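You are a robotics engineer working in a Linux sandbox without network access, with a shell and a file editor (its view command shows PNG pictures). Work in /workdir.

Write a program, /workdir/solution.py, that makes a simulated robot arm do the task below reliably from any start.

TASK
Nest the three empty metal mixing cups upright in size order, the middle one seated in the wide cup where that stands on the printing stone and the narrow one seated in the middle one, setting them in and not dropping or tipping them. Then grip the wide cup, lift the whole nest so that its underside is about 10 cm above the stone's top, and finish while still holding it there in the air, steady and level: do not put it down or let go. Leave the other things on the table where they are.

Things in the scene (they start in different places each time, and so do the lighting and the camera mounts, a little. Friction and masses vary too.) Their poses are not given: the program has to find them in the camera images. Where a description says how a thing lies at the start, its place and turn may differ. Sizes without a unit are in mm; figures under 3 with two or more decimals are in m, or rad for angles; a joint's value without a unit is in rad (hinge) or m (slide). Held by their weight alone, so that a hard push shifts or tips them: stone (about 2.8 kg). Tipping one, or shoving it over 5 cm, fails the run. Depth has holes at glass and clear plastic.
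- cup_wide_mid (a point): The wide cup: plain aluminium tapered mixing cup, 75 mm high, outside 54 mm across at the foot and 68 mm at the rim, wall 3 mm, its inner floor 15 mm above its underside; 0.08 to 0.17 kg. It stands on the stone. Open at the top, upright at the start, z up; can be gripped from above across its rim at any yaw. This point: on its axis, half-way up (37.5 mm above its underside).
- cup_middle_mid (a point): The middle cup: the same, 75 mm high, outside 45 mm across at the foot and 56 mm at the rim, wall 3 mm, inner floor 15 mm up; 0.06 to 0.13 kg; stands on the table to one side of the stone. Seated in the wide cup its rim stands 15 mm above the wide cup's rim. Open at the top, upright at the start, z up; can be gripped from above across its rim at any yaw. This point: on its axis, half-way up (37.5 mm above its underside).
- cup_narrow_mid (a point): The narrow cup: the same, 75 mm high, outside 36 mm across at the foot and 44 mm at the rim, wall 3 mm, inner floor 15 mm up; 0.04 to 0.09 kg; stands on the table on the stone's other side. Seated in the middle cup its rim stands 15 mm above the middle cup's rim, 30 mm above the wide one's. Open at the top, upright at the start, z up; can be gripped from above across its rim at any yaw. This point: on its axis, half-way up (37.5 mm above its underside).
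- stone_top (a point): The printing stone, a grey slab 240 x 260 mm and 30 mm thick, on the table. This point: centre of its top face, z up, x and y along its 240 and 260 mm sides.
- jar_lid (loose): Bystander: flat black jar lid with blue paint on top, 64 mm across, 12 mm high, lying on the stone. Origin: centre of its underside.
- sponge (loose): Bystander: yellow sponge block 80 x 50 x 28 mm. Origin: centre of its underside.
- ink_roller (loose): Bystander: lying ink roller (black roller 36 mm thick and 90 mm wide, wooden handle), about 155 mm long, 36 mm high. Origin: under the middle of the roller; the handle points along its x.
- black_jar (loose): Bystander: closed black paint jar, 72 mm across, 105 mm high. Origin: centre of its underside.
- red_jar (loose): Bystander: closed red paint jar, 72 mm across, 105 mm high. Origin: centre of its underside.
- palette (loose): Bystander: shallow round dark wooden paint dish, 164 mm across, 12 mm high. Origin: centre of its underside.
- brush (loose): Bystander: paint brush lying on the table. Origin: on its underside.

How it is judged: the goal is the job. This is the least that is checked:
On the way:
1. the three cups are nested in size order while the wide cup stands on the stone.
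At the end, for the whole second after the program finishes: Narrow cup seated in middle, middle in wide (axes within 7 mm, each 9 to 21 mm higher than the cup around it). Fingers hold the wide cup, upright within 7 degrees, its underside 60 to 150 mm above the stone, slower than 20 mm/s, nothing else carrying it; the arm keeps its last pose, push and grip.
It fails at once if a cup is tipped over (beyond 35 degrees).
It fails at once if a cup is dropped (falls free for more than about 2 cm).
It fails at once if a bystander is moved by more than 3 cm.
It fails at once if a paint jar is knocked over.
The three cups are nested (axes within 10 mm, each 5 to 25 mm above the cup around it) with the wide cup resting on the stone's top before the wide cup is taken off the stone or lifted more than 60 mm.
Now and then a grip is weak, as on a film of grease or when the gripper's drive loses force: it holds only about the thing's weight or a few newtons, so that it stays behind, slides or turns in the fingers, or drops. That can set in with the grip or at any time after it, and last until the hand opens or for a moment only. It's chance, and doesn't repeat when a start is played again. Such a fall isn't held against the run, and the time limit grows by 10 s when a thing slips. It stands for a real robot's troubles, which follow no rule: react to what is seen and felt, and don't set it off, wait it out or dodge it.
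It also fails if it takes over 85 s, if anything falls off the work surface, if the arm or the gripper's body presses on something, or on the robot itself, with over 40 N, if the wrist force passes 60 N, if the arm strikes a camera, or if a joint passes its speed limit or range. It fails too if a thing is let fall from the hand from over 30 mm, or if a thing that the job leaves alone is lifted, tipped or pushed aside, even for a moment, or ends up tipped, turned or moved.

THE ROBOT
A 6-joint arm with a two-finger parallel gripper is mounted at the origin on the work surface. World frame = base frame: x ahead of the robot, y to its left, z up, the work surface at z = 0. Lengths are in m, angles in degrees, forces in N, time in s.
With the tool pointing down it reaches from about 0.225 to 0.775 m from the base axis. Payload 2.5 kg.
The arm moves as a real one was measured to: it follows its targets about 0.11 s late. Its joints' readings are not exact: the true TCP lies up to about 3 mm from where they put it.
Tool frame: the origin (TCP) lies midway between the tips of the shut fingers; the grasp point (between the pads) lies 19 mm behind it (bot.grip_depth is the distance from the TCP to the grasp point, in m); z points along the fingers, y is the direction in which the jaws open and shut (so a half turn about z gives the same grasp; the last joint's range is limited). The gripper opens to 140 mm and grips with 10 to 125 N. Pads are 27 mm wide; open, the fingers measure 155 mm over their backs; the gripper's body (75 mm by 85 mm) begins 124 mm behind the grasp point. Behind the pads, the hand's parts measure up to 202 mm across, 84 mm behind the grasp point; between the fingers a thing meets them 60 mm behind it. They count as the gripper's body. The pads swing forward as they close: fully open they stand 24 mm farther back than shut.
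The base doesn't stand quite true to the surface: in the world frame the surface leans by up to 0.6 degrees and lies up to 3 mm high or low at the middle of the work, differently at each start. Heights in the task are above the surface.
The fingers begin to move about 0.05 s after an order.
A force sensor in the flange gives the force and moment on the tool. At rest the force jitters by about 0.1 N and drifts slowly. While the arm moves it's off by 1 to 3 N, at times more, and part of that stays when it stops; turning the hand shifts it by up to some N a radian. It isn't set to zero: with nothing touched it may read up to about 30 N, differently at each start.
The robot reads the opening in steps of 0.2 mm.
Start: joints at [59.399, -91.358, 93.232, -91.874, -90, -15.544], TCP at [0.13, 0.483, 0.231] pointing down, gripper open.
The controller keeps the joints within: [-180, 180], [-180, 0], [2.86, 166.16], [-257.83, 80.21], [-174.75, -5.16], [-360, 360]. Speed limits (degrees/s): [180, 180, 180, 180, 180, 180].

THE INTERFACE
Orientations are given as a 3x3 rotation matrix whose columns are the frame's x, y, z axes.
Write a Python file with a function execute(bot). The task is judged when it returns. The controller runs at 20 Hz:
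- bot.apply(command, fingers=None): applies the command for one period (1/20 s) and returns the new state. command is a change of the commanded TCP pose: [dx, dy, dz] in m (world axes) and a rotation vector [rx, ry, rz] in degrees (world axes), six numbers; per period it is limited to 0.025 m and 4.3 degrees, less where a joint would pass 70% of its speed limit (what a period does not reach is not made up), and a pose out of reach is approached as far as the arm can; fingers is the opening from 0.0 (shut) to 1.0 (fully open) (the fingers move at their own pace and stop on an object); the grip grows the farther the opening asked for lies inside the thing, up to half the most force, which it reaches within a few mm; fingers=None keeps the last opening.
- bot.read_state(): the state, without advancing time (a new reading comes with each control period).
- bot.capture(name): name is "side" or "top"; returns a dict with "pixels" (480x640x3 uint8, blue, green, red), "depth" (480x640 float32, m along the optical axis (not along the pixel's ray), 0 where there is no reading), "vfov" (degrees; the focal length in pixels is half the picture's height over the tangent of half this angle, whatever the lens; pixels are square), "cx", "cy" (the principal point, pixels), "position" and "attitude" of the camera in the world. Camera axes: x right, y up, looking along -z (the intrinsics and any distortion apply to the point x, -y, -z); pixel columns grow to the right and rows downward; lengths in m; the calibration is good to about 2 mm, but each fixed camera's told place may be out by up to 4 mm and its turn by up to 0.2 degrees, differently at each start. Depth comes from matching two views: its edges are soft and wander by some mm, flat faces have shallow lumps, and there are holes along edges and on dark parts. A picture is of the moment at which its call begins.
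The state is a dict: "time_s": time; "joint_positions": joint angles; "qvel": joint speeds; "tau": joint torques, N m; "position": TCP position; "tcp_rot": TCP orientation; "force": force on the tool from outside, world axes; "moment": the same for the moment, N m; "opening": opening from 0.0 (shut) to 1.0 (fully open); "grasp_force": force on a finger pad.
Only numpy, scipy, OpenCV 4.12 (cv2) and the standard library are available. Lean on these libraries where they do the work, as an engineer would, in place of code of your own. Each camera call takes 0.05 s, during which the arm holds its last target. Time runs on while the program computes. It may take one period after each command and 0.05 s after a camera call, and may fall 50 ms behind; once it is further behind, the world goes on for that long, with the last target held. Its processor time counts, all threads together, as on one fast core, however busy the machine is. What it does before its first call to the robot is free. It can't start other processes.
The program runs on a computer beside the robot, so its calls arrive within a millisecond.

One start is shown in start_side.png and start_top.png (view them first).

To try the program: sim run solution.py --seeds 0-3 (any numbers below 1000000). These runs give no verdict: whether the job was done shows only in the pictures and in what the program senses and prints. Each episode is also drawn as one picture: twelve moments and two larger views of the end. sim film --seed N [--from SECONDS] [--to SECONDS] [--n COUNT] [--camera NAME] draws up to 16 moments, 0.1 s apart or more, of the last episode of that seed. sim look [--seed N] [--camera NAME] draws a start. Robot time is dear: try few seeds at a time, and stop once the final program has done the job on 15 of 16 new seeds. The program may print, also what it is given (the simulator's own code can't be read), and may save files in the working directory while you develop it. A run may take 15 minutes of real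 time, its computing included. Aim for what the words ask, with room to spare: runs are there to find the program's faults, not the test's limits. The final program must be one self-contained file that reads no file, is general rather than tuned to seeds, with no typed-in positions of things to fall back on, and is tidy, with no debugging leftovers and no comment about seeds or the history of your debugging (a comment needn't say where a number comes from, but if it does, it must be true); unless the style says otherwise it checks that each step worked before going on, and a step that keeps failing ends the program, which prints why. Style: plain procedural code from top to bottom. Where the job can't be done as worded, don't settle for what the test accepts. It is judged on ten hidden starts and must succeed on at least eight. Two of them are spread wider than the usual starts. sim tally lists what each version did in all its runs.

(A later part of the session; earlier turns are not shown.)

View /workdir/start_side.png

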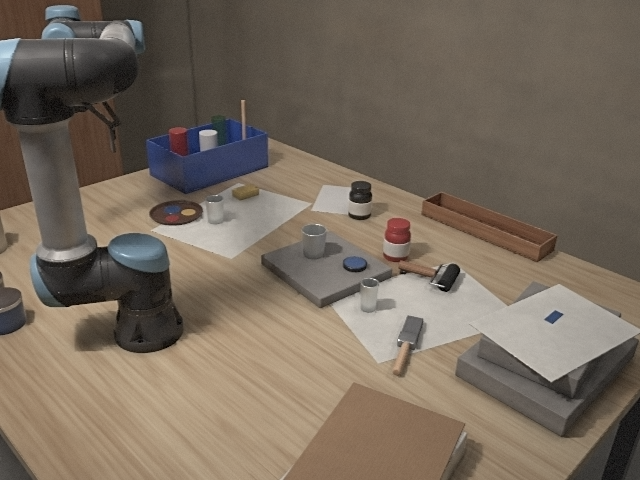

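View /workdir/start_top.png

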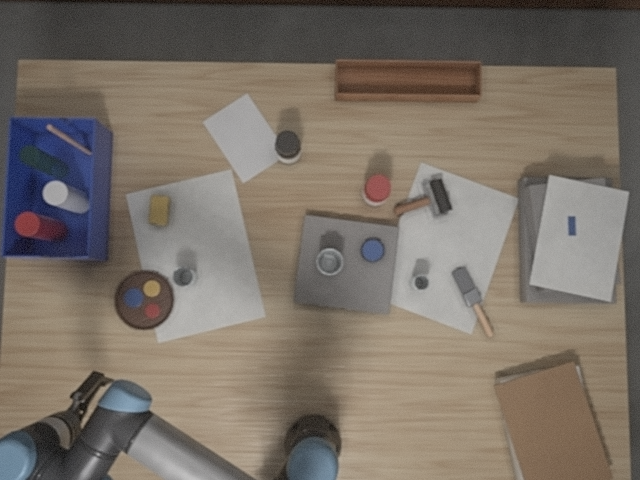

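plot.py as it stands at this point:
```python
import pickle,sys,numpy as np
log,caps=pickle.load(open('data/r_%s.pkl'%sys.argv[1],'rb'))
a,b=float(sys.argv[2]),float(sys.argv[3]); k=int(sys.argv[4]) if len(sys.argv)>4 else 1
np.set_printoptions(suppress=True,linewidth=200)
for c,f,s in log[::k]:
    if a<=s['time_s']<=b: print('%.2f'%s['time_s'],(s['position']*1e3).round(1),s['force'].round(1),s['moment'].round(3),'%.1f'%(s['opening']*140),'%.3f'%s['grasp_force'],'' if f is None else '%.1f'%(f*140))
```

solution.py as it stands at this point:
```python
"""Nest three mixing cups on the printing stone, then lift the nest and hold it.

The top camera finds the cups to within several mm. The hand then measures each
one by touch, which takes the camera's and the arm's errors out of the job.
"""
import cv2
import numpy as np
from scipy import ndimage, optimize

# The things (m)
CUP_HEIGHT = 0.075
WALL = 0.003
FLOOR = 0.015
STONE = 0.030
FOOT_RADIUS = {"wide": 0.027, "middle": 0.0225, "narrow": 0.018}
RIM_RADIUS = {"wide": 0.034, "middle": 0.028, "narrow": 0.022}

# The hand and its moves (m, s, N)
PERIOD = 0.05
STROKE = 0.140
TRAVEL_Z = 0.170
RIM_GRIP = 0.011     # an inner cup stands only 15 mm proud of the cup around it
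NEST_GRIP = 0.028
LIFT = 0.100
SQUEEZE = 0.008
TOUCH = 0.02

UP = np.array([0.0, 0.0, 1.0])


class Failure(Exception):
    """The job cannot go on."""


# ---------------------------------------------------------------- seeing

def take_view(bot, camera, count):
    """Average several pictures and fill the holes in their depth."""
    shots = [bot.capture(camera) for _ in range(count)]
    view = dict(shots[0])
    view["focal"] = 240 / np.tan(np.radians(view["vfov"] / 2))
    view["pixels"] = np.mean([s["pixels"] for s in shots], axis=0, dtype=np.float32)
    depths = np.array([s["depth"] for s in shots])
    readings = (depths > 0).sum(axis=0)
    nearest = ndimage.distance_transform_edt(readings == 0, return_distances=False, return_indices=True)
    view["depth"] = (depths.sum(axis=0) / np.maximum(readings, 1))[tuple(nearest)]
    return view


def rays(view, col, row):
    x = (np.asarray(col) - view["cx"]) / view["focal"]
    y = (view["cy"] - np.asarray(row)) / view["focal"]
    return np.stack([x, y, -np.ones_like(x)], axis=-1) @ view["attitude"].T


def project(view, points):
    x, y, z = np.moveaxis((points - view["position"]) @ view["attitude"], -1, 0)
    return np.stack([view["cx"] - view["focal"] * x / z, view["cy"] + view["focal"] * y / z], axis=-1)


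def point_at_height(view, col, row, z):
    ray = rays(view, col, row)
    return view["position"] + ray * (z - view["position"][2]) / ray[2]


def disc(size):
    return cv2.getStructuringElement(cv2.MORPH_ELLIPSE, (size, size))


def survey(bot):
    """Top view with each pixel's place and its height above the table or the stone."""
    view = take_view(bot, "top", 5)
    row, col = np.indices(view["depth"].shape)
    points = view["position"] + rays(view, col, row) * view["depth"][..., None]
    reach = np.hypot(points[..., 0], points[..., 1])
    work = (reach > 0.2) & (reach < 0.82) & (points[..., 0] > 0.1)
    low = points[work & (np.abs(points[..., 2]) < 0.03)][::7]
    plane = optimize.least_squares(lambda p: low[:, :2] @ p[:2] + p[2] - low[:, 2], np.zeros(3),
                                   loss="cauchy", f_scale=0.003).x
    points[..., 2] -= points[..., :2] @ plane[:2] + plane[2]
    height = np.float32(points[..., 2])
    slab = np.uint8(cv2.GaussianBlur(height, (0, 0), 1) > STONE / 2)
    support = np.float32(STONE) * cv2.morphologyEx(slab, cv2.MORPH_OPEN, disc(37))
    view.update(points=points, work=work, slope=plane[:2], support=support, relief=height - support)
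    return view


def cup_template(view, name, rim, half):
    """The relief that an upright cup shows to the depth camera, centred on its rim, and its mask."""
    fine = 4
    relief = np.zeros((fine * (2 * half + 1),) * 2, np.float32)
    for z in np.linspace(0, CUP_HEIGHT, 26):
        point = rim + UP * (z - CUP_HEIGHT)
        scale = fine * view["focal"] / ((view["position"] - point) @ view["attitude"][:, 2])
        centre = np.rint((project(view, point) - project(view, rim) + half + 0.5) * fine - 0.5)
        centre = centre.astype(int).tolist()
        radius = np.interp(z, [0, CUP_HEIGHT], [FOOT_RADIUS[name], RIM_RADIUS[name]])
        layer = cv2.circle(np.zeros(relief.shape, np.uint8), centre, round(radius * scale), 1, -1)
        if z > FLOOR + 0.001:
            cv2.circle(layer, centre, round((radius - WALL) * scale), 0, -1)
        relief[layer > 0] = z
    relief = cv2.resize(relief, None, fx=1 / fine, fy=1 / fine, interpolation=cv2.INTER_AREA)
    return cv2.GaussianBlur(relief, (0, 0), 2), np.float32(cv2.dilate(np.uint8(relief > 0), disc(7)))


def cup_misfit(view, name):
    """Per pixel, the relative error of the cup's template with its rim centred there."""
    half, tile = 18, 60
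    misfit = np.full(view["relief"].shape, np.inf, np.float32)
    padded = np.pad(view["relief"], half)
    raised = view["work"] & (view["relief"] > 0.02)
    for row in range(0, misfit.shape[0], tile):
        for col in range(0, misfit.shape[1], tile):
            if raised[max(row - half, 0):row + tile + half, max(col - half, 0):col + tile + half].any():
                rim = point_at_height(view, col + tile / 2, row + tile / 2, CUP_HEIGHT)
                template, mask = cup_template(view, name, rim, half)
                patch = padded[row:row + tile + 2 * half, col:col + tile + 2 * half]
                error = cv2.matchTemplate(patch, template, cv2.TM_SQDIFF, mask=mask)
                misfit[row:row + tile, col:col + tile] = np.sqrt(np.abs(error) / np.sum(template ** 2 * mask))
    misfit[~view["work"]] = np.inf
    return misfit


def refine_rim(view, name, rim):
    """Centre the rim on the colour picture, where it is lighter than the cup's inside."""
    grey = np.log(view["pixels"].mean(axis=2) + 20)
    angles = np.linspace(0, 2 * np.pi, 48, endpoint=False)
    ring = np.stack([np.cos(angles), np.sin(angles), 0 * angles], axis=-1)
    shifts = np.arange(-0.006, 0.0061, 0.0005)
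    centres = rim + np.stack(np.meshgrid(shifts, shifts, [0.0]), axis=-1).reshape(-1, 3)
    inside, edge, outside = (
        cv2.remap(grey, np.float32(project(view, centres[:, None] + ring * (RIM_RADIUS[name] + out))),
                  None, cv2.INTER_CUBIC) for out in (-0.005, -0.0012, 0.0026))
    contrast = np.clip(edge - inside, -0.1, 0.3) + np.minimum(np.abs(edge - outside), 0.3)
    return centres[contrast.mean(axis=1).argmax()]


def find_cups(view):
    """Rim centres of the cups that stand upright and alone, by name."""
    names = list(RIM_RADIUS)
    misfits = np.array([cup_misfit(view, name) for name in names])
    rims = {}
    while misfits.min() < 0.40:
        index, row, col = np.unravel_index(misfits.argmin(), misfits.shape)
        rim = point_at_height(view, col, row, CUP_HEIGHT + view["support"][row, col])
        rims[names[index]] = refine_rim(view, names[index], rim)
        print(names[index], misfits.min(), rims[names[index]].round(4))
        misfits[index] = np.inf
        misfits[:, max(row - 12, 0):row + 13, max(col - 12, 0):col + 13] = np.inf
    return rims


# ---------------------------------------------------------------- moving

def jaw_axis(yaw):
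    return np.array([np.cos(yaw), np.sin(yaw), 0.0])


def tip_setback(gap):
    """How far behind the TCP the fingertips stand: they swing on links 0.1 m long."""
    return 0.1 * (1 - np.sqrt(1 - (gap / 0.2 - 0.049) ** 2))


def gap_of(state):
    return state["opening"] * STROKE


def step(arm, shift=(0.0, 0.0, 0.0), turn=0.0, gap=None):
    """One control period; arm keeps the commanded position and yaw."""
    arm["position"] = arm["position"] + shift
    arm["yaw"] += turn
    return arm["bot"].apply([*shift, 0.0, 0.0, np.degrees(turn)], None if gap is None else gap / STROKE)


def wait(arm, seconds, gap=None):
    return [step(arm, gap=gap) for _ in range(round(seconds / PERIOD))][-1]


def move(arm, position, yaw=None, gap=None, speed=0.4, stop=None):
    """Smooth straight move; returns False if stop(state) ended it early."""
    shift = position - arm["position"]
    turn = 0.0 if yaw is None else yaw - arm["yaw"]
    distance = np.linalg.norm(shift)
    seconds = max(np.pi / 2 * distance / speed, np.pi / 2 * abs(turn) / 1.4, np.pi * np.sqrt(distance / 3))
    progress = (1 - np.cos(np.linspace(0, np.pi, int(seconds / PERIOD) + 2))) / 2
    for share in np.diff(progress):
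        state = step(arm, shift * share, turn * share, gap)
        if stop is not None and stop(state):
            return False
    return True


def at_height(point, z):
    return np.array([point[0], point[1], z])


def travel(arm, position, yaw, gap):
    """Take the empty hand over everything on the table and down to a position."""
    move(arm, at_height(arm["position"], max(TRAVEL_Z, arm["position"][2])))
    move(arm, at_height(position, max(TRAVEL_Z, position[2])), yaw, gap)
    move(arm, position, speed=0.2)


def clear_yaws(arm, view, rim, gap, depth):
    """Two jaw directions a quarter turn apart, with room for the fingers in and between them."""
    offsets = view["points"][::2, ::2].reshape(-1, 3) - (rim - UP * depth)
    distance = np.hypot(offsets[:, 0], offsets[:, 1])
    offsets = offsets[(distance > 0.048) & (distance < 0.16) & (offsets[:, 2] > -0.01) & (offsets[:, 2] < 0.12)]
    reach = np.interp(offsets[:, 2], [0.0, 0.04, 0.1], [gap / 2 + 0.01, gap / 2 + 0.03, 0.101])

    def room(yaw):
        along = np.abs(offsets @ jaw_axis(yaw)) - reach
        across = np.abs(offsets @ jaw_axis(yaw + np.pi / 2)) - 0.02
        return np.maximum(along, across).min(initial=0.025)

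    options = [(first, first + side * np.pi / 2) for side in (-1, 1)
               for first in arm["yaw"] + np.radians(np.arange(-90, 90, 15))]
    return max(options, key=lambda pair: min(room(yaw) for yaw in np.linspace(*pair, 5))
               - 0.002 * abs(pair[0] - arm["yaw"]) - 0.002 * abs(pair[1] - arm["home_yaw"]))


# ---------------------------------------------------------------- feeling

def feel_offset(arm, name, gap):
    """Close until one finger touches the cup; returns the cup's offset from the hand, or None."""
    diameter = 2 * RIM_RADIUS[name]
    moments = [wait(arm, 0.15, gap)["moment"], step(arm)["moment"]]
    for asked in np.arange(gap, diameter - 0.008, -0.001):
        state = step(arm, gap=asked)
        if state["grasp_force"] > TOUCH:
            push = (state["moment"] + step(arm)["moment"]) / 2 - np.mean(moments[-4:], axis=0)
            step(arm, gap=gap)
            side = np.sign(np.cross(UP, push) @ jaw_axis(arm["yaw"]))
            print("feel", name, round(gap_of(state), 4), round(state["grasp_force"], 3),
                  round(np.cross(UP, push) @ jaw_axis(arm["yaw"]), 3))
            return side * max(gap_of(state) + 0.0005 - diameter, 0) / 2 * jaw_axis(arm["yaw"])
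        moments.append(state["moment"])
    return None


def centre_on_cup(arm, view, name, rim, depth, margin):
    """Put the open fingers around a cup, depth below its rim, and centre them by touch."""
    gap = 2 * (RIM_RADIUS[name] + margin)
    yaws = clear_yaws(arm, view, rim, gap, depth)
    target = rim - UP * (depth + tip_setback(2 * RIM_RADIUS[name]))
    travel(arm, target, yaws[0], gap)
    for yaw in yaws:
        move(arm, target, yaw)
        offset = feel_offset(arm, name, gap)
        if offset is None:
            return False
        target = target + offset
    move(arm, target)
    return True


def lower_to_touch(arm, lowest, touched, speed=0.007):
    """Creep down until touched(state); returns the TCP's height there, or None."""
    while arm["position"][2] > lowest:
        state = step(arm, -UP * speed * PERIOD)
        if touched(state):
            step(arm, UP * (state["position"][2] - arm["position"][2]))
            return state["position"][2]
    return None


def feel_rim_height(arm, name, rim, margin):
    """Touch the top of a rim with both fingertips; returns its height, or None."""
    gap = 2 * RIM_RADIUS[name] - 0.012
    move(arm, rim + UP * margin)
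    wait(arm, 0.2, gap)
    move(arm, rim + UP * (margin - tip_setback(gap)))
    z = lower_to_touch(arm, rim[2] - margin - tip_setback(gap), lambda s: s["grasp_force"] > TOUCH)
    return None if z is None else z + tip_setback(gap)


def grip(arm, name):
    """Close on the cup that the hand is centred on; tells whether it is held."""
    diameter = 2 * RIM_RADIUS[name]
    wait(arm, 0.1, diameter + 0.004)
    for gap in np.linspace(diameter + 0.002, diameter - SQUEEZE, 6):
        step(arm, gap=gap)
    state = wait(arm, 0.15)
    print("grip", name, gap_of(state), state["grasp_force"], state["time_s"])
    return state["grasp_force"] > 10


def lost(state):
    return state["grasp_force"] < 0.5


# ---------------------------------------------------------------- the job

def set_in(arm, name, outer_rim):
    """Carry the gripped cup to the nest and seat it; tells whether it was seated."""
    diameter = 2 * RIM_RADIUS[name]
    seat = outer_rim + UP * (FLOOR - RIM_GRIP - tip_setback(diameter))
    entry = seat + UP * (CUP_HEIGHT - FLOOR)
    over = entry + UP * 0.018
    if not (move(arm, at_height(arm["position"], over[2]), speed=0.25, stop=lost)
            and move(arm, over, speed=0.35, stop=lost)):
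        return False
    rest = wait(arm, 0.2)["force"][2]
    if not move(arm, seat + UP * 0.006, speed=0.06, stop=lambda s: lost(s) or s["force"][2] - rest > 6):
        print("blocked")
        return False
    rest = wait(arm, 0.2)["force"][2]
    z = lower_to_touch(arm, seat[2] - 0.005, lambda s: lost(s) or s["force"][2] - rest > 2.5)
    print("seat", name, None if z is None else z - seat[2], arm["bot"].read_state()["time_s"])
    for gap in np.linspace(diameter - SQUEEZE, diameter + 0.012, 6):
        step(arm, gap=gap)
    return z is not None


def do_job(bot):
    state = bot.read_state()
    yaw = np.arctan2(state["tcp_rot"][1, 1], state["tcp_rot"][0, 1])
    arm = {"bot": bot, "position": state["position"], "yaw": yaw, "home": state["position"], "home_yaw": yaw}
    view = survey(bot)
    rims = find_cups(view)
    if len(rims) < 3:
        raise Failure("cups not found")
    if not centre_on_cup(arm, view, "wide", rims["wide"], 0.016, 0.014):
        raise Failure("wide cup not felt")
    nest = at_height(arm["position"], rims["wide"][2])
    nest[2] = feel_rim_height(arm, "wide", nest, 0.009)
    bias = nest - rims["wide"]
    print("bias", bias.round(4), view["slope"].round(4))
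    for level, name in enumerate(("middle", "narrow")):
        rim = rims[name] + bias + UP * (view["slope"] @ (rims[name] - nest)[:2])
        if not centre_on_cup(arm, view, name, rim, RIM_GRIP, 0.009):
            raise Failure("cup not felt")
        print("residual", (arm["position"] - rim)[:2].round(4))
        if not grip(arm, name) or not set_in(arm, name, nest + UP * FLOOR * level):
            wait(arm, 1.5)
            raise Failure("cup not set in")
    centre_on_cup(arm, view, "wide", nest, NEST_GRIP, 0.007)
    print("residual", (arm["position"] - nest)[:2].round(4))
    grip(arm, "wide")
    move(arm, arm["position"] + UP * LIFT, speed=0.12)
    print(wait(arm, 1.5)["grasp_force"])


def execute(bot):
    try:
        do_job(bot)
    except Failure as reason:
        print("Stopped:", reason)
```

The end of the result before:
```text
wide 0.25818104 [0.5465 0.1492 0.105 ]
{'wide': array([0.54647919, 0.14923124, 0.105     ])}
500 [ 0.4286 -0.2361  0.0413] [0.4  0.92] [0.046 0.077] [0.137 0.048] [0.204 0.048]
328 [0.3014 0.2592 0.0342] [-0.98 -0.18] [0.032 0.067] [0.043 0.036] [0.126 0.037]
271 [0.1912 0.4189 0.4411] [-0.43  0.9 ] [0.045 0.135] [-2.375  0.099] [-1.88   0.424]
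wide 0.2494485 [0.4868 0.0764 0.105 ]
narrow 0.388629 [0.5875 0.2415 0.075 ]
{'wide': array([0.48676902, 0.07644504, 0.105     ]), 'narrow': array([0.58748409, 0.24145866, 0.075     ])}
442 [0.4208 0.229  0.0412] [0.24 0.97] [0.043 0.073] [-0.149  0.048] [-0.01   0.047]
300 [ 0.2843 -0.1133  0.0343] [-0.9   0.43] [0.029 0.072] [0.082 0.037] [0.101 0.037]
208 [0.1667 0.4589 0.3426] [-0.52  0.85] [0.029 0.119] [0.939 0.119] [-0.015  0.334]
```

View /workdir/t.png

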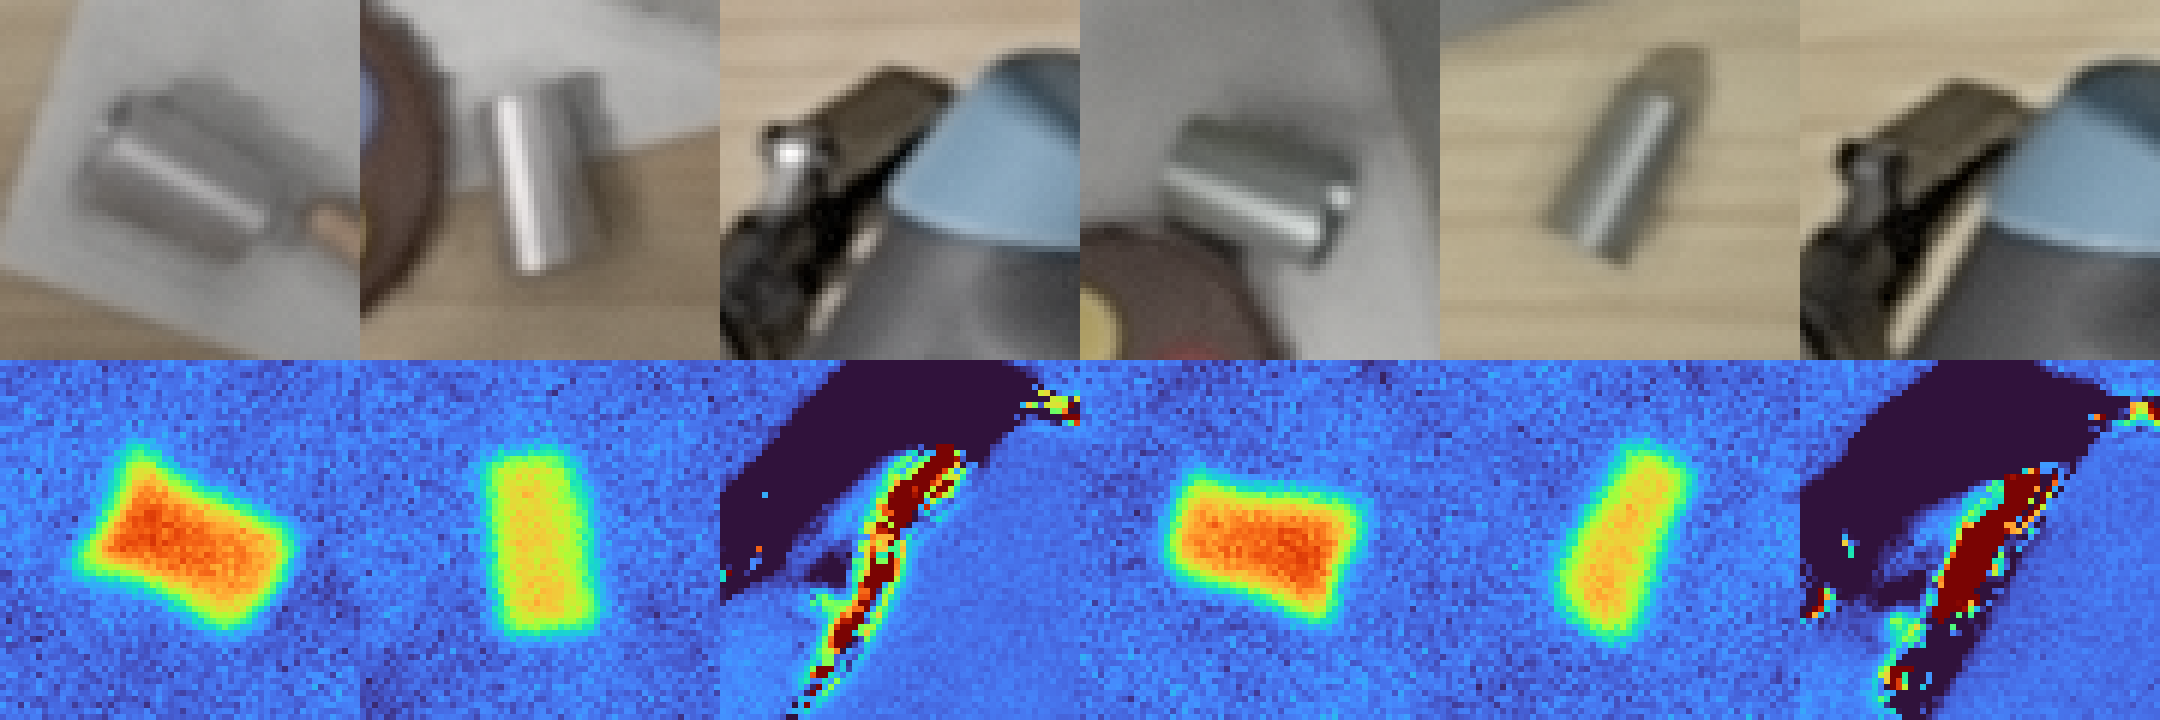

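```bash
cd /workdir; cat > solution.py <<'E'
"""Nest three mixing cups on the printing stone, then lift the nest and hold it.

The top camera finds the cups to within about a centimetre. The hand then measures
them by touch, which takes the camera's and the arm's errors out of the job. The pad
force is watched while a cup is held: a cup that slips is put down and gripped anew,
and one that falls is looked for again and, if it lies on its side, stood up.

Units: m, s, N, rad. A cup's place is the centre of its rim. Seen points have their z
above the table; to_arm() turns them into positions for the arm.
"""
import cv2
import numpy as np
from scipy import ndimage, optimize
from scipy.spatial.transform import Rotation

CUPS = ("wide", "middle", "narrow")
FOOT_RADIUS = {"wide": 0.027, "middle": 0.0225, "narrow": 0.018}
RIM_RADIUS = {"wide": 0.034, "middle": 0.028, "narrow": 0.022}
CUP_HEIGHT = 0.075
WALL = 0.003
FLOOR = 0.015
STONE = 0.030

PERIOD = 0.05
STROKE = 0.140       # the hand's full opening
TRAVEL_Z = 0.170     # the empty hand clears the jars and the finished nest
RIM_GRIP = 0.0125    # fingertips below the rim; a seated cup stands only 15 mm proud
NEST_GRIP = 0.028    # the same for the wide cup
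SQUEEZE = 0.008      # how far inside the cup the opening is asked for
TOUCH = 0.02         # pad force that counts as contact
LIFT = 0.100
TRIES = 4

UP = np.array([0.0, 0.0, 1.0])


# ---------------------------------------------------------------- geometry

def heading(angle):
    return np.array([np.cos(angle), np.sin(angle), 0.0])


def with_z(point, z):
    return np.array([point[0], point[1], z])


def flat_distance(a, b):
    return np.linalg.norm((a - b)[..., :2], axis=-1)


def tool_rotation(yaw, pitch):
    """Jaws along heading(yaw); a positive pitch leans the wrist towards heading(yaw - pi/2)."""
    down = np.column_stack([heading(yaw + np.pi / 2), heading(yaw), -UP])
    return down @ Rotation.from_euler("y", pitch).as_matrix()


def tip_setback(gap):
    """How far behind the TCP the fingertips stand: an arc that gives 24 mm when fully open."""
    return 0.1 * (1 - np.sqrt(1 - (gap / 0.2 - 0.049) ** 2))


def to_arm(arm, point):
    return point + arm["offset"] + UP * (arm["slope"] @ point[:2])


# ---------------------------------------------------------------- seeing

def take_view(bot, camera, count):
    """Average several pictures and fill the holes in their depth."""
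    shots = [bot.capture(camera) for _ in range(count)]
    view = dict(shots[0])
    view["focal"] = view["depth"].shape[0] / 2 / np.tan(np.radians(view["vfov"] / 2))
    view["pixels"] = np.mean([shot["pixels"] for shot in shots], axis=0, dtype=np.float32)
    depths = np.array([shot["depth"] for shot in shots])
    readings = (depths > 0).sum(axis=0)
    nearest = ndimage.distance_transform_edt(readings == 0, return_distances=False, return_indices=True)
    view["depth"] = (depths.sum(axis=0) / np.maximum(readings, 1))[tuple(nearest)]
    return view


def rays(view, col, row):
    x = (np.asarray(col) - view["cx"]) / view["focal"]
    y = (view["cy"] - np.asarray(row)) / view["focal"]
    return np.stack([x, y, -np.ones_like(x)], axis=-1) @ view["attitude"].T


def project(view, points):
    x, y, z = np.moveaxis((points - view["position"]) @ view["attitude"], -1, 0)
    return np.stack([view["cx"] - view["focal"] * x / z, view["cy"] + view["focal"] * y / z], axis=-1)


def unproject(view, col, row, z):
    ray = rays(view, col, row)
    return view["position"] + ray * (z - view["position"][2]) / ray[..., 2:]


def disc(size):
    return cv2.getStructuringElement(cv2.MORPH_ELLIPSE, (size, size))


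def survey(bot):
    """Top view with each pixel's point, its support (table or stone) and its relief above that."""
    view = take_view(bot, "top", 5)
    row, col = np.indices(view["depth"].shape)
    points = view["position"] + rays(view, col, row) * view["depth"][..., None]
    reach = np.linalg.norm(points[..., :2], axis=-1)
    work = (reach > 0.2) & (reach < 0.82) & (points[..., 0] > 0.1)
    low = points[work & (np.abs(points[..., 2]) < 0.03)][::7]
    plane = optimize.least_squares(lambda p: low[:, :2] @ p[:2] + p[2] - low[:, 2], np.zeros(3),
                                   loss="cauchy", f_scale=0.003).x
    points[..., 2] -= points[..., :2] @ plane[:2] + plane[2]
    height = np.float32(points[..., 2])
    slab = np.uint8(cv2.GaussianBlur(height, (0, 0), 1) > STONE / 2)
    support = np.float32(STONE) * cv2.morphologyEx(slab, cv2.MORPH_OPEN, disc(35))
    view.update(points=points, work=work, slope=plane[:2], support=support, relief=height - support)
    return view


def cup_template(view, names, rim, half):
    """The relief of upright nested cups as the depth camera shows it, and a mask around it."""
    fine = 4
    relief = np.zeros((fine * (2 * half + 1),) * 2, np.float32)
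    for level, name in enumerate(names):
        for z in np.linspace(0, CUP_HEIGHT, 26):
            point = rim + UP * (z + level * FLOOR - CUP_HEIGHT)
            scale = fine * view["focal"] / ((view["position"] - point) @ view["attitude"][:, 2])
            centre = (project(view, point) - project(view, rim) + half + 0.5) * fine - 0.5
            centre = np.rint(centre).astype(int).tolist()
            radius = np.interp(z, [0, CUP_HEIGHT], [FOOT_RADIUS[name], RIM_RADIUS[name]])
            layer = cv2.circle(np.zeros_like(relief), centre, round(radius * scale), z + level * FLOOR, -1)
            if z > FLOOR + 0.001:
                cv2.circle(layer, centre, round((radius - WALL) * scale), 0, -1)
            relief = np.maximum(relief, layer)
    relief = cv2.resize(relief, None, fx=1 / fine, fy=1 / fine, interpolation=cv2.INTER_AREA)
    return cv2.GaussianBlur(relief, (0, 0), 2), np.float32(cv2.dilate(np.uint8(relief > 0), disc(7)))


def cup_misfit(view, names, allowed):
    """Per allowed pixel, the relative error of the template with its outer rim centred there."""
    half, tile = 19, 60
    misfit = np.full(allowed.shape, np.inf, np.float32)
    padded = np.pad(view["relief"], half)
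    for row in range(0, misfit.shape[0], tile):
        for col in range(0, misfit.shape[1], tile):
            if allowed[row:row + tile, col:col + tile].any():
                rim = unproject(view, col + tile / 2, row + tile / 2, CUP_HEIGHT)
                template, mask = cup_template(view, names, rim, half)
                patch = padded[row:row + tile + 2 * half, col:col + tile + 2 * half]
                error = cv2.matchTemplate(patch, template, cv2.TM_SQDIFF, mask=mask)
                misfit[row:row + tile, col:col + tile] = np.sqrt(np.abs(error) / np.sum(template ** 2 * mask))
    return np.where(allowed, misfit, np.inf)


def refine_rim(view, name, rim):
    """Centre the rim on the colour picture, where it is lighter than the cup's inside."""
    grey = np.log(view["pixels"].mean(axis=2) + 20)
    ring = np.array([heading(angle) for angle in np.linspace(0, 2 * np.pi, 48, endpoint=False)])
    shifts = np.linspace(-0.006, 0.006, 25)
    centres = rim + np.stack(np.meshgrid(shifts, shifts, [0.0]), axis=-1).reshape(-1, 3)
    inside, edge, outside = (
        cv2.remap(grey, np.float32(project(view, centres[:, None] + ring * (RIM_RADIUS[name] + out))),
                  None, cv2.INTER_CUBIC) for out in (-0.005, -0.0012, 0.0026))
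    contrast = np.clip(edge - inside, -0.1, 0.3) + np.minimum(np.abs(edge - outside), 0.3)
    return centres[contrast.mean(axis=1).argmax()]


def find_upright_cups(view, allowed):
    """Places of the cups that stand upright and alone, by name."""
    smooth = cv2.GaussianBlur(view["relief"], (0, 0), 1)
    hollow = cv2.morphologyEx(smooth, cv2.MORPH_BLACKHAT, disc(21)) > 0.010
    allowed = allowed & (cv2.dilate(np.uint8(hollow), disc(9)) > 0)
    misfits = np.array([cup_misfit(view, [name], allowed) for name in CUPS])
    rims = {}
    while misfits.min() < 0.45:
        index, row, col = np.unravel_index(misfits.argmin(), misfits.shape)
        rim = unproject(view, col, row, CUP_HEIGHT + view["support"][row, col])
        rims[CUPS[index]] = refine_rim(view, CUPS[index], rim)
        misfits[index] = np.inf
        misfits[:, max(row - 12, 0):row + 13, max(col - 12, 0):col + 13] = np.inf
    return rims


def find_nest(view, names, near):
    """Place of the wide cup, with the other named cups in it, on the stone near a point."""
    allowed = (flat_distance(view["points"], near) < 0.08) & (view["support"] > 0)
    misfit = cup_misfit(view, names, allowed)
    if misfit.min() > 0.45:
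        raise RuntimeError("the cups no longer stand upright in one another on the stone")
    row, col = np.unravel_index(misfit.argmin(), misfit.shape)
    return unproject(view, col, row, STONE + CUP_HEIGHT)


def empty_table(view, rims):
    """The view's heights with the cups taken out."""
    height = view["points"][..., 2].copy()
    for name, rim in rims.items():
        height[flat_distance(view["points"], rim) < RIM_RADIUS[name] + 0.014] = rim[2] - CUP_HEIGHT
    return height


def find_lying_cup(view, background, name, allowed):
    """The middle of a cup on its side and the heading of its rim end, or None."""
    thickness = FOOT_RADIUS[name] + RIM_RADIUS[name]
    rise = cv2.GaussianBlur(np.float32(view["points"][..., 2] - background), (0, 0), 1)
    new = np.uint8((rise > thickness / 2) & allowed & (view["points"][..., 2] < 0.12))
    labels, count = ndimage.label(cv2.morphologyEx(new, cv2.MORPH_OPEN, disc(7)))
    for label in range(1, count + 1):
        row, col = np.nonzero(labels == label)
        support = np.median(background[row, col])
        outline = unproject(view, col, row, support + 0.6 * thickness)
        middle = outline.mean(axis=0)
        spread, axes = np.linalg.eigh(np.cov(outline[:, :2].T))
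        width, length = np.sqrt(12 * spread)
        across, along = ((outline - middle)[:, :2] @ axes).T
        ridge = (np.abs(along) < 0.025) & (np.abs(across) < 0.010)
        if 0.055 < length < 0.1 and 0.6 * thickness < width < 0.85 * length and ridge.sum() > 80:
            # The cup tapers, so its ridge climbs towards the rim.
            towards_rim = axes[:, 1] * np.sign(np.polyfit(along[ridge], rise[row, col][ridge], 1)[0])
            return with_z(middle, support + thickness / 2), np.arctan2(towards_rim[1], towards_rim[0])
    return None


def seen_sag(bot, foot):
    """How far below the given foot centre the side camera sees the wide cup's underside."""
    view = take_view(bot, "side", 3)
    towards_camera = with_z(view["position"] - foot, 0) / flat_distance(view["position"], foot)
    drops = np.arange(-0.025, 0.041, 0.002)
    wall = foot + towards_camera * FOOT_RADIUS["wide"] - np.outer(drops, UP)
    col, row = np.rint(project(view, wall)).astype(int).T
    behind = view["depth"][row, col] - (view["position"] - wall) @ view["attitude"][:, 2]
    return drops[behind > 0.05].min(initial=drops[-1])


def obstacles_near(view, cup, radius):
    """Seen points that stand up from the table within 0.4 m of a cup but outside its radius."""
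    points = view["points"][::2, ::2].reshape(-1, 3)
    distance = flat_distance(points, cup)
    return points[(distance > radius) & (distance < 0.4) & (points[:, 2] > 0.015)]


def hand_room(points, tips, yaw, pitch, gap):
    """Least distance, up to 25 mm, from the points to a rough outline of the hand and wrist."""
    x, y, z = ((points - tips) @ tool_rotation(yaw, pitch)).T
    stations = [0.0, 0.04, 0.10, 0.14, 0.30]
    half_thickness = np.interp(-z, stations, [0.014, 0.020, 0.030, 0.045, 0.070])
    half_width = np.interp(-z, stations, [gap / 2 + 0.01, gap / 2 + 0.03, 0.101, 0.075, 0.070])
    return np.max([np.abs(x) - half_thickness, np.abs(y) - half_width, z], axis=0).min(initial=0.025)


# ---------------------------------------------------------------- moving

def step(arm, shift=(0.0, 0.0, 0.0), gap=None):
    """One control period towards arm's yaw and pitch; arm keeps the commanded pose."""
    rotation = tool_rotation(arm["yaw"], arm["pitch"])
    turn = Rotation.from_matrix(rotation @ arm["rotation"].T).as_rotvec(degrees=True)
    arm.update(position=arm["position"] + shift, rotation=rotation)
    state = arm["bot"].apply([*shift, *turn], None if gap is None else gap / STROKE)
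    arm["best_grip"] = max(arm["best_grip"], state["grasp_force"])
    return state


def wait(arm, seconds, gap=None):
    for _ in range(round(seconds / PERIOD)):
        state = step(arm, gap=gap)
    return state


def move(arm, position, yaw=None, pitch=None, gap=None, speed=0.42, stop=None):
    """Smooth straight move; returns False if stop(state) ended it early."""
    shift = position - arm["position"]
    turn = 0.0 if yaw is None else yaw - arm["yaw"]
    lean = 0.0 if pitch is None else pitch - arm["pitch"]
    distance, angle = np.linalg.norm(shift), np.hypot(turn, lean)
    if distance < 0.0001 and angle < 0.001:
        return True
    # The wrist's joints turn with the hand and against the base's swing.
    cruise = max(distance / speed, angle / 1.35, (angle + distance / 0.35) / 2.1, abs(lean) / 0.9)
    ramp = np.clip(1.5 * np.sqrt(distance) + 0.2 * angle, 0.1, 0.45)
    profile = np.convolve(np.ones(int(cruise / PERIOD) + 1),
                          np.sin(np.linspace(0, np.pi, round(ramp / PERIOD) + 2)[1:-1]))
    for share in profile / profile.sum():
        arm["yaw"] += turn * share
        arm["pitch"] += lean * share
        state = step(arm, shift * share, gap)
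        if stop is not None and stop(state):
            return False
    return True


def arrive(arm, position, yaw=None, pitch=None, gap=None):
    """Move in free space, check the pose reached and make up what is missing."""
    for _ in range(3):
        move(arm, position, yaw, pitch, gap)
        state = wait(arm, 0.2)
        turn = Rotation.from_matrix(state["tcp_rot"] @ arm["rotation"].T).magnitude()
        if np.linalg.norm(state["position"] - position) < 0.0015 and turn < 0.01:
            return
        state = wait(arm, 0.2)
        arm.update(position=state["position"], rotation=state["tcp_rot"])
    raise RuntimeError(f"the arm cannot reach {position.round(3)}")


def rise(arm):
    move(arm, with_z(arm["position"], max(TRAVEL_Z, arm["position"][2])))


def travel(arm, position, yaw, pitch, gap):
    """Take the hand over everything on the table and down to a position."""
    rise(arm)
    arrive(arm, with_z(position, max(TRAVEL_Z, position[2])), yaw, pitch, gap)
    move(arm, position, speed=0.25)


def look_again(arm):
    travel(arm, arm["home"], arm["home_yaw"], 0.0, STROKE)
    return survey(arm["bot"])


def jaw_yaws(arm, view, rim, tips_z, gap, sweep):
    """Two jaw directions sweep apart, with room for the hand in and between them."""
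    points = obstacles_near(view, rim, 0.05)
    points = points[flat_distance(points, rim) < 0.15]

    def merit(pair):
        room = min(hand_room(points, with_z(rim, tips_z), yaw, 0.0, gap) for yaw in np.linspace(*pair, 5))
        return room - 0.002 * abs(pair[0] - arm["yaw"]) - 0.002 * abs(pair[1] - arm["home_yaw"])

    firsts = arm["yaw"] + np.radians(np.arange(-90, 90, 15))
    return max([(first, first + side * sweep) for first in firsts for side in (-1, 1)], key=merit)


# ---------------------------------------------------------------- feeling and gripping

def touching(state):
    return state["grasp_force"] > TOUCH


def lost(state):
    return state["grasp_force"] < 0.3


def weakened(arm, state):
    """The pad force falls when the drive weakens and when the cup slides towards the tips."""
    return state["grasp_force"] < arm["best_grip"] - 1.0


def creep_down(arm, lowest, speed, stop):
    """Go down slowly until stop(state); returns the TCP's height there, or None."""
    while arm["position"][2] > lowest + 0.0001:
        state = step(arm, -UP * min(speed * PERIOD, arm["position"][2] - lowest))
        if stop(state):
            step(arm, UP * (state["position"][2] - arm["position"][2]))
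            return state["position"][2]
    return None


def lower_held(arm, expected):
    """Lower a held cup until it bears on something or is lost; returns the TCP's height there, or None."""
    rest = wait(arm, 0.1)["force"][2]
    for lowest, speed, load in ((expected + 0.005, 0.022, 5.0), (expected - 0.010, 0.007, 3.0)):
        z = creep_down(arm, lowest, speed, lambda state: lost(state) or state["force"][2] > rest + load)
        if z is not None:
            return z
    return None


def feel_offset(arm, name, gap):
    """Close until a finger touches the cup; returns the cup's offset from the hand, or None."""
    diameter = 2 * RIM_RADIUS[name]
    jaws = heading(arm["yaw"])
    free = [wait(arm, 0.15, gap)["moment"]]
    for asked in np.arange(gap, diameter - 0.008, -0.001):
        state = step(arm, gap=asked)
        if touching(state):
            # The wrist moment tells which finger is being pushed outwards.
            pressed = [step(arm, gap=asked - 0.0005)["moment"] for _ in range(2)]
            step(arm, gap=gap)
            push = np.cross(UP, np.mean(pressed, axis=0) - np.mean(free[-5:], axis=0)) @ jaws
            return np.sign(push) * max(state["opening"] * STROKE + 0.0005 - diameter, 0) / 2 * jaws
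        free.append(state["moment"])
    return None


def centre_on_cup(arm, view, name, rim, depth, margin, both_ways=True):
    """Put the open fingers around a cup, depth below its rim, and centre them on it by touch."""
    gap = 2 * (RIM_RADIUS[name] + margin)
    yaws = jaw_yaws(arm, view, rim, rim[2] - depth, gap, np.pi / 2 if both_ways else 0.0)
    target = rim - UP * (depth + tip_setback(2 * RIM_RADIUS[name]))
    travel(arm, rim + UP * (0.006 - tip_setback(gap)), yaws[0], 0.0, gap)
    if creep_down(arm, target[2], 0.03, touching) is not None:
        return False
    for yaw in yaws if both_ways else yaws[:1]:
        move(arm, target, yaw)
        offset = feel_offset(arm, name, gap)
        if offset is None:
            return False
        target = target + offset
    move(arm, target)
    return True


def feel_rim_height(arm, name, rim):
    """Touch the top of a rim with both fingertips; returns its height, or None."""
    gap = 2 * RIM_RADIUS[name] - 0.012
    start = rim + UP * (0.009 - tip_setback(gap))
    move(arm, start)
    wait(arm, 0.3, gap)
    z = creep_down(arm, start[2] - 0.019, 0.008, touching)
    return None if z is None else z + tip_setback(gap)


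def grip(arm, width):
    """Close on the cup between the fingers; tells whether it is held firmly."""
    for gap in np.append(np.linspace(width + 0.006, width - SQUEEZE, 8), [width - SQUEEZE] * 3):
        state = step(arm, gap=gap)
    arm["best_grip"] = state["grasp_force"]
    return state["grasp_force"] > 30


def release(arm, name):
    diameter = 2 * RIM_RADIUS[name]
    for gap in np.linspace(diameter - SQUEEZE, diameter + 0.020, 8):
        step(arm, gap=gap)


def put_back(arm, name, origin, slide):
    """Set a cup that may have slid by up to slide down where it was gripped, and let go."""
    if move(arm, with_z(origin, min(arm["position"][2], origin[2] + slide)), speed=0.3, stop=lost):
        lower_held(arm, origin[2])
    release(arm, name)


# ---------------------------------------------------------------- the steps of the job

def measure_nest(arm, view, rim):
    """Where the wide cup stands, by touch, given roughly where that is."""
    if not centre_on_cup(arm, view, "wide", rim, 0.016, 0.015):
        raise RuntimeError("the fingers do not find the wide cup where the camera shows it")
    return with_z(arm["position"], rim[2])


def measure_nest_again(arm, view, names, nest):
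    """The same after a fall, with a check by touch that the last named cup is seated."""
    rim = to_arm(arm, find_nest(view, names, nest))
    nest = measure_nest(arm, view, with_z(rim, nest[2]))
    top = nest + UP * FLOOR * (len(names) - 1)
    z = feel_rim_height(arm, names[-1], top)
    if z is None or abs(z - top[2]) > 0.004:
        raise RuntimeError(f"the {names[-1]} cup's rim is not at its height in the nest")
    return nest


def carry_to_nest(arm, view, name, rim, nest):
    """Pick a cup up and seat it in the nest; returns what went wrong, or None."""
    diameter = 2 * RIM_RADIUS[name]
    if not centre_on_cup(arm, view, name, rim, RIM_GRIP, 0.011):
        return "was not where it was expected"
    origin = arm["position"]
    seat = nest + UP * (FLOOR * CUPS.index(name) - RIM_GRIP - tip_setback(diameter))
    over = seat + UP * (CUP_HEIGHT - FLOOR + RIM_GRIP + 0.005)
    if not grip(arm, diameter):
        release(arm, name)
        return "was not gripped firmly"
    if not move(arm, with_z(origin, over[2]), speed=0.25, stop=lambda state: weakened(arm, state)):
        put_back(arm, name, origin, RIM_GRIP)
        return "slipped as it was lifted"
    if not move(arm, over, speed=0.35, stop=lost):
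        return "fell on the way"
    arrive(arm, over)
    z = lower_held(arm, seat[2])
    if lost(arm["bot"].read_state()):
        return "fell at the nest"
    if z is None or z > seat[2] + RIM_GRIP + 0.002:
        if move(arm, over, speed=0.1, stop=lost) and move(arm, with_z(origin, over[2]), speed=0.35, stop=lost):
            put_back(arm, name, origin, RIM_GRIP)
        return "did not go into its seat"
    release(arm, name)
    return None


def plan_lying_grip(arm, view, pinch, towards_rim, gap):
    """Yaw and pitch for a grip across a lying cup, leaning towards its rim as far as there is room."""
    points = obstacles_near(view, pinch - 0.02 * heading(towards_rim), 0.05)
    half_turns = round((arm["home_yaw"] - towards_rim - np.pi / 2) / np.pi)
    yaw = towards_rim + np.pi / 2 + half_turns * np.pi
    for lean in np.radians([25, 15, 5]):
        wrist = pinch + 0.33 * np.sin(lean) * heading(towards_rim)
        pitch = lean * (-1) ** half_turns
        if 0.25 < np.linalg.norm(wrist[:2]) < 0.74 and hand_room(points, pinch, yaw, pitch, gap) > 0:
            return yaw, pitch
    raise RuntimeError("the fallen cup lies where the hand cannot get at it")


def plan_standing_spot(arm, view, pitch, gap):
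    """A bare spot of table and a yaw at which the steeply leaning hand can stand a cup there."""
    bare = view["work"] & (cv2.GaussianBlur(view["points"][..., 2], (0, 0), 1.5) < 0.008)
    clear = cv2.erode(np.uint8(bare), disc(37)) > 0
    spots = view["points"][::8, ::8][clear[::8, ::8]]
    spots = spots[(np.linalg.norm(spots[:, :2], axis=1) > 0.27) & (np.linalg.norm(spots[:, :2], axis=1) < 0.55)]
    for spot in sorted(spots, key=lambda spot: flat_distance(spot, arm["position"])):
        points = obstacles_near(view, spot, 0.0)
        for turn in sorted(np.radians(np.arange(-180, 180, 20)), key=abs):
            yaw = arm["yaw"] + turn
            wrist = spot + 0.33 * np.sin(pitch) * heading(yaw - np.pi / 2)
            # The wrist has to lie farther out than the cup, or its housing comes down on the table.
            if (np.linalg.norm(spot[:2]) + 0.08 < np.linalg.norm(wrist[:2]) < 0.66 and wrist[0] > 0.1
                    and hand_room(points, with_z(spot, 0.045), yaw, pitch, gap) > 0.02):
                return with_z(spot, 0.0), yaw
    raise RuntimeError("there is no free spot on which to stand the fallen cup")


def stand_up(arm, view, name, middle, towards_rim):
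    """Grip a lying cup, turn it upright and set it down; returns its place, or None."""
    from_foot = 0.057
    taper = (RIM_RADIUS[name] - FOOT_RADIUS[name]) / CUP_HEIGHT
    gap = 2 * RIM_RADIUS[name] + 0.022
    overhang = 0.009 + tip_setback(2 * RIM_RADIUS[name])
    pinch = middle + (from_foot - CUP_HEIGHT / 2) * (heading(towards_rim) + taper * UP)
    yaw, pitch = plan_lying_grip(arm, view, pinch, towards_rim, gap)
    target = to_arm(arm, pinch) + overhang * tool_rotation(yaw, pitch)[:, 2]
    travel(arm, target + UP * 0.04, yaw, pitch, gap)
    creep_down(arm, target[2], 0.03, touching)
    if not grip(arm, 2 * RIM_RADIUS[name] - 0.002):
        release(arm, name)
        return None
    # A cup that is left leaning by a few degrees rocks upright when it is let go.
    pitch = -np.sign(pitch) * min(np.pi / 2 - taper - abs(pitch), np.radians(66))
    spot, yaw = plan_standing_spot(arm, view, pitch, gap)
    target = to_arm(arm, spot + UP * from_foot) + overhang * tool_rotation(yaw, pitch)[:, 2]
    move(arm, with_z(arm["position"], TRAVEL_Z + 0.025), speed=0.25)
    arrive(arm, with_z(target, TRAVEL_Z + 0.025), yaw, 0.0)
    arrive(arm, arm["position"], yaw, pitch)
    move(arm, target + UP * 0.018, speed=0.2)
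    stood = lower_held(arm, target[2]) is not None and not lost(arm["bot"].read_state())
    release(arm, name)
    wait(arm, 0.3, gap + 0.02)
    rise(arm)
    arrive(arm, arm["position"], yaw, 0.0)
    return spot + UP * CUP_HEIGHT if stood else None


def nest_cup(arm, view, background, name, rim, nest):
    """Get a cup into the nest, trying again after slips; returns the nest's place."""
    inside = CUPS[:CUPS.index(name)]
    for _ in range(TRIES):
        if rim is not None:
            trouble = carry_to_nest(arm, view, name, to_arm(arm, rim), nest)
            if trouble is None:
                return nest
            print(f"The {name} cup {trouble}.")
        view = look_again(arm)
        allowed = view["work"] & (flat_distance(view["points"] + arm["offset"], nest) > 0.042)
        before, rim = rim, find_upright_cups(view, allowed).get(name)
        if rim is None:
            lying = find_lying_cup(view, background, name, allowed)
            if lying is None:
                return measure_nest_again(arm, view, inside + (name,), nest)
            print(f"Standing the {name} cup up.")
            rim = stand_up(arm, view, name, *lying)
        elif before is not None and flat_distance(rim, before) < 0.02 and trouble != "did not go into its seat":
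            continue
        nest = measure_nest(arm, view, with_z(to_arm(arm, find_nest(view, inside, nest)), nest[2]))
    raise RuntimeError(f"the {name} cup is still not in the nest after {TRIES} tries")


def lift_nest(arm, view, nest):
    """Grip the wide cup and hold the nest up, setting it down and gripping anew if it slips."""
    for _ in range(TRIES):
        if not centre_on_cup(arm, view, "wide", nest, NEST_GRIP, 0.009, both_ways=False):
            raise RuntimeError("the fingers do not find the nest where it was built")
        origin = arm["position"]
        if (grip(arm, 2 * RIM_RADIUS["wide"])
                and move(arm, origin + UP * LIFT, speed=0.1, stop=lambda state: weakened(arm, state))
                and not any(weakened(arm, step(arm)) for _ in range(5))
                and seen_sag(arm["bot"], with_z(origin, nest[2] - CUP_HEIGHT + LIFT)) < 0.015
                and not weakened(arm, step(arm))):
            return
        print("The nest slipped in the fingers.")
        put_back(arm, "wide", origin, NEST_GRIP)
        view = look_again(arm)
        nest = measure_nest_again(arm, view, CUPS, nest)
    raise RuntimeError(f"the nest could not be held after {TRIES} tries")


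def execute(bot):
    state = bot.read_state()
    yaw = np.arctan2(state["tcp_rot"][1, 1], state["tcp_rot"][0, 1])
    arm = {"bot": bot, "position": state["position"], "rotation": state["tcp_rot"], "yaw": yaw, "pitch": 0.0,
           "home": state["position"], "home_yaw": yaw, "best_grip": 0.0}
    try:
        view = survey(bot)
        rims = find_upright_cups(view, view["work"])
        if len(rims) < len(CUPS):
            raise RuntimeError(f"the top camera shows only these cups: {list(rims)}")
        background = empty_table(view, rims)

        # The wide cup, seen and then felt, ties the camera's places to the arm's.
        nest = measure_nest(arm, view, rims["wide"])
        rim_z = feel_rim_height(arm, "wide", nest)
        if rim_z is None:
            raise RuntimeError("the fingertips do not find the wide cup's rim")
        nest = with_z(nest, rim_z)
        arm.update(slope=view["slope"], offset=nest - rims["wide"] - UP * (view["slope"] @ nest[:2]))

        for name in CUPS[1:]:
            nest = nest_cup(arm, view, background, name, rims[name], nest)
        lift_nest(arm, view, nest)
        print("Done: holding the nest above the stone.")
    except RuntimeError as reason:
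        print(f"Stopped: {reason}.")
E
cat > wrap.txt <<'E'

import pickle as _pk, time as _t
_exec=execute
np.set_printoptions(precision=4,suppress=True)
class _B:
    def __init__(s,b): s.b=b; s.log=[]; s.caps=[]; s.grip_depth=b.grip_depth
    def apply(s,c,f=None):
        r=s.b.apply(c,f); s.log.append((list(c),f,r)); return r
    def read_state(s): return s.b.read_state()
    def capture(s,n):
        st=s.b.read_state(); r=s.b.capture(n); s.caps.append((n,st,r)); return r
_cur=[None]
def _trace(n,fmt):
    f=globals()[n]
    def g(*a,**k):
        r=f(*a,**k); print('  %.1f'%_cur[0].read_state()['time_s'],n,fmt(r,a)); return r
    globals()[n]=g
_trace('centre_on_cup',lambda r,a:(a[2],r,((a[0]['position']-a[3])[:2]*1e3).round(1)))
_trace('lower_held',lambda r,a:None if r is None else round(float(r-a[1])*1e3,1))
_trace('feel_rim_height',lambda r,a:None if r is None else round(float(r-a[2][2])*1e3,1))
for _n in ('seen_sag','find_lying_cup','find_nest','plan_lying_grip','plan_standing_spot','stand_up'): _trace(_n,lambda r,a:r)
def execute(bot):
    b=_B(bot); _cur[0]=b
    try: _exec(b)
    finally:
        b.capture('side')
        g=np.array([s['grasp_force'] for c,f,s in b.log]); t=np.array([s['time_s'] for c,f,s in b.log]); fs=[f for c,f,s in b.log]
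        ev=[round(float(t[i]),2) for i in range(3,len(g)) if g[i-1]>30 and g[i]<g[i-1]-.7 and all(x is None for x in fs[i-2:i+1])]
        tag='%d'%int(abs(b.caps[0][2]['position'][0])*1e7); print('TAG',tag,'force dips',ev)
        _pk.dump((b.log,b.caps),open('data/r_%s.pkl'%tag,'wb'))
E
cat > t4.py <<'E'
import pickle,sys,glob,time
import solution as S
from solution import *
np.set_printoptions(precision=4,suppress=True)
class Fake:
    def __init__(s,c): s.c=list(c)
    def capture(s,n): return s.c.pop(0)[2]
for fn in sorted(glob.glob('data/r_*.pkl')):
    log,caps=pickle.load(open(fn,'rb')); t0=time.time()
    a=survey(Fake(caps[:5])); rims=find_upright_cups(a,a['work']); t1=time.time()-t0
    smooth = cv2.GaussianBlur(a["relief"], (0, 0), 1); bh=cv2.dilate(cv2.morphologyEx(smooth, cv2.MORPH_BLACKHAT, disc(21)),disc(9))
    al=a['work']&(bh>.01); M={n:cup_misfit(a,[n],al) for n in CUPS}; out=[]
    far=np.ones_like(al)
    for n,r in rims.items():
        u,v=np.rint(project(a,r)).astype(int); far[v-12:v+13,u-12:u+13]=0
        out.append('%s hollow %.0f fit %s'%(n,bh[v,u]*1e3,[round(float(M[k][v-4:v+5,u-4:u+5].min()),2) for k in CUPS]))
    print(fn[7:-4],'%.2f'%t1,out,'other %.2f'%min(M[k][far].min() for k in CUPS))
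for fn in sorted(glob.glob('data/lying*.pkl')):
    log,caps=pickle.load(open(fn,'rb'))
    a=survey(Fake(caps[:5])); b=survey(Fake(caps[5:10])); rims=find_upright_cups(a,a['work']); bg=empty_table(a,rims)
    al=b['work']&(flat_distance(b['points'],rims['wide'])>.042)
    print(find_upright_cups(b,al),[find_lying_cup(b,bg,n,al) for n in CUPS[1:]],find_nest(b,['wide'],rims['wide'])-rims['wide'])
E
python3 t4.py
```

```text
4019944 0.44 ['middle hollow 30 fit [0.39, 0.18, 0.56]', 'wide hollow 23 fit [0.19, 0.54, 0.55]', 'narrow hollow 12 fit [0.63, 0.42, 0.21]'] other 0.56
4029256 0.44 ['narrow hollow 24 fit [0.68, 0.43, 0.16]', 'wide hollow 17 fit [0.19, 0.43, 0.56]', 'middle hollow 20 fit [0.54, 0.31, 0.47]'] other 0.50
4074642 0.46 ['narrow hollow 18 fit [0.66, 0.49, 0.19]', 'middle hollow 30 fit [0.57, 0.25, 0.43]', 'wide hollow 16 fit [0.28, 0.52, 0.54]'] other 0.60
4102650 0.48 ['middle hollow 30 fit [0.53, 0.24, 0.39]', 'narrow hollow 25 fit [0.77, 0.6, 0.27]', 'wide hollow 20 fit [0.28, 0.5, 0.58]'] other 0.58
{} [(array([ 0.4288, -0.239 ,  0.0254]), np.float64(1.165359467005716)), (array([ 0.429 , -0.2395,  0.0201]), np.float64(1.1785635260694867))] [ 0.0005 -0.002  -0.    ]
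{} [(array([0.4207, 0.2307, 0.0249]), np.float64(-1.7996526132767379)), (array([0.4214, 0.2315, 0.0198]), np.float64(-1.796468570174289))] [ 0.0045 -0.0005 -0.    ]
```

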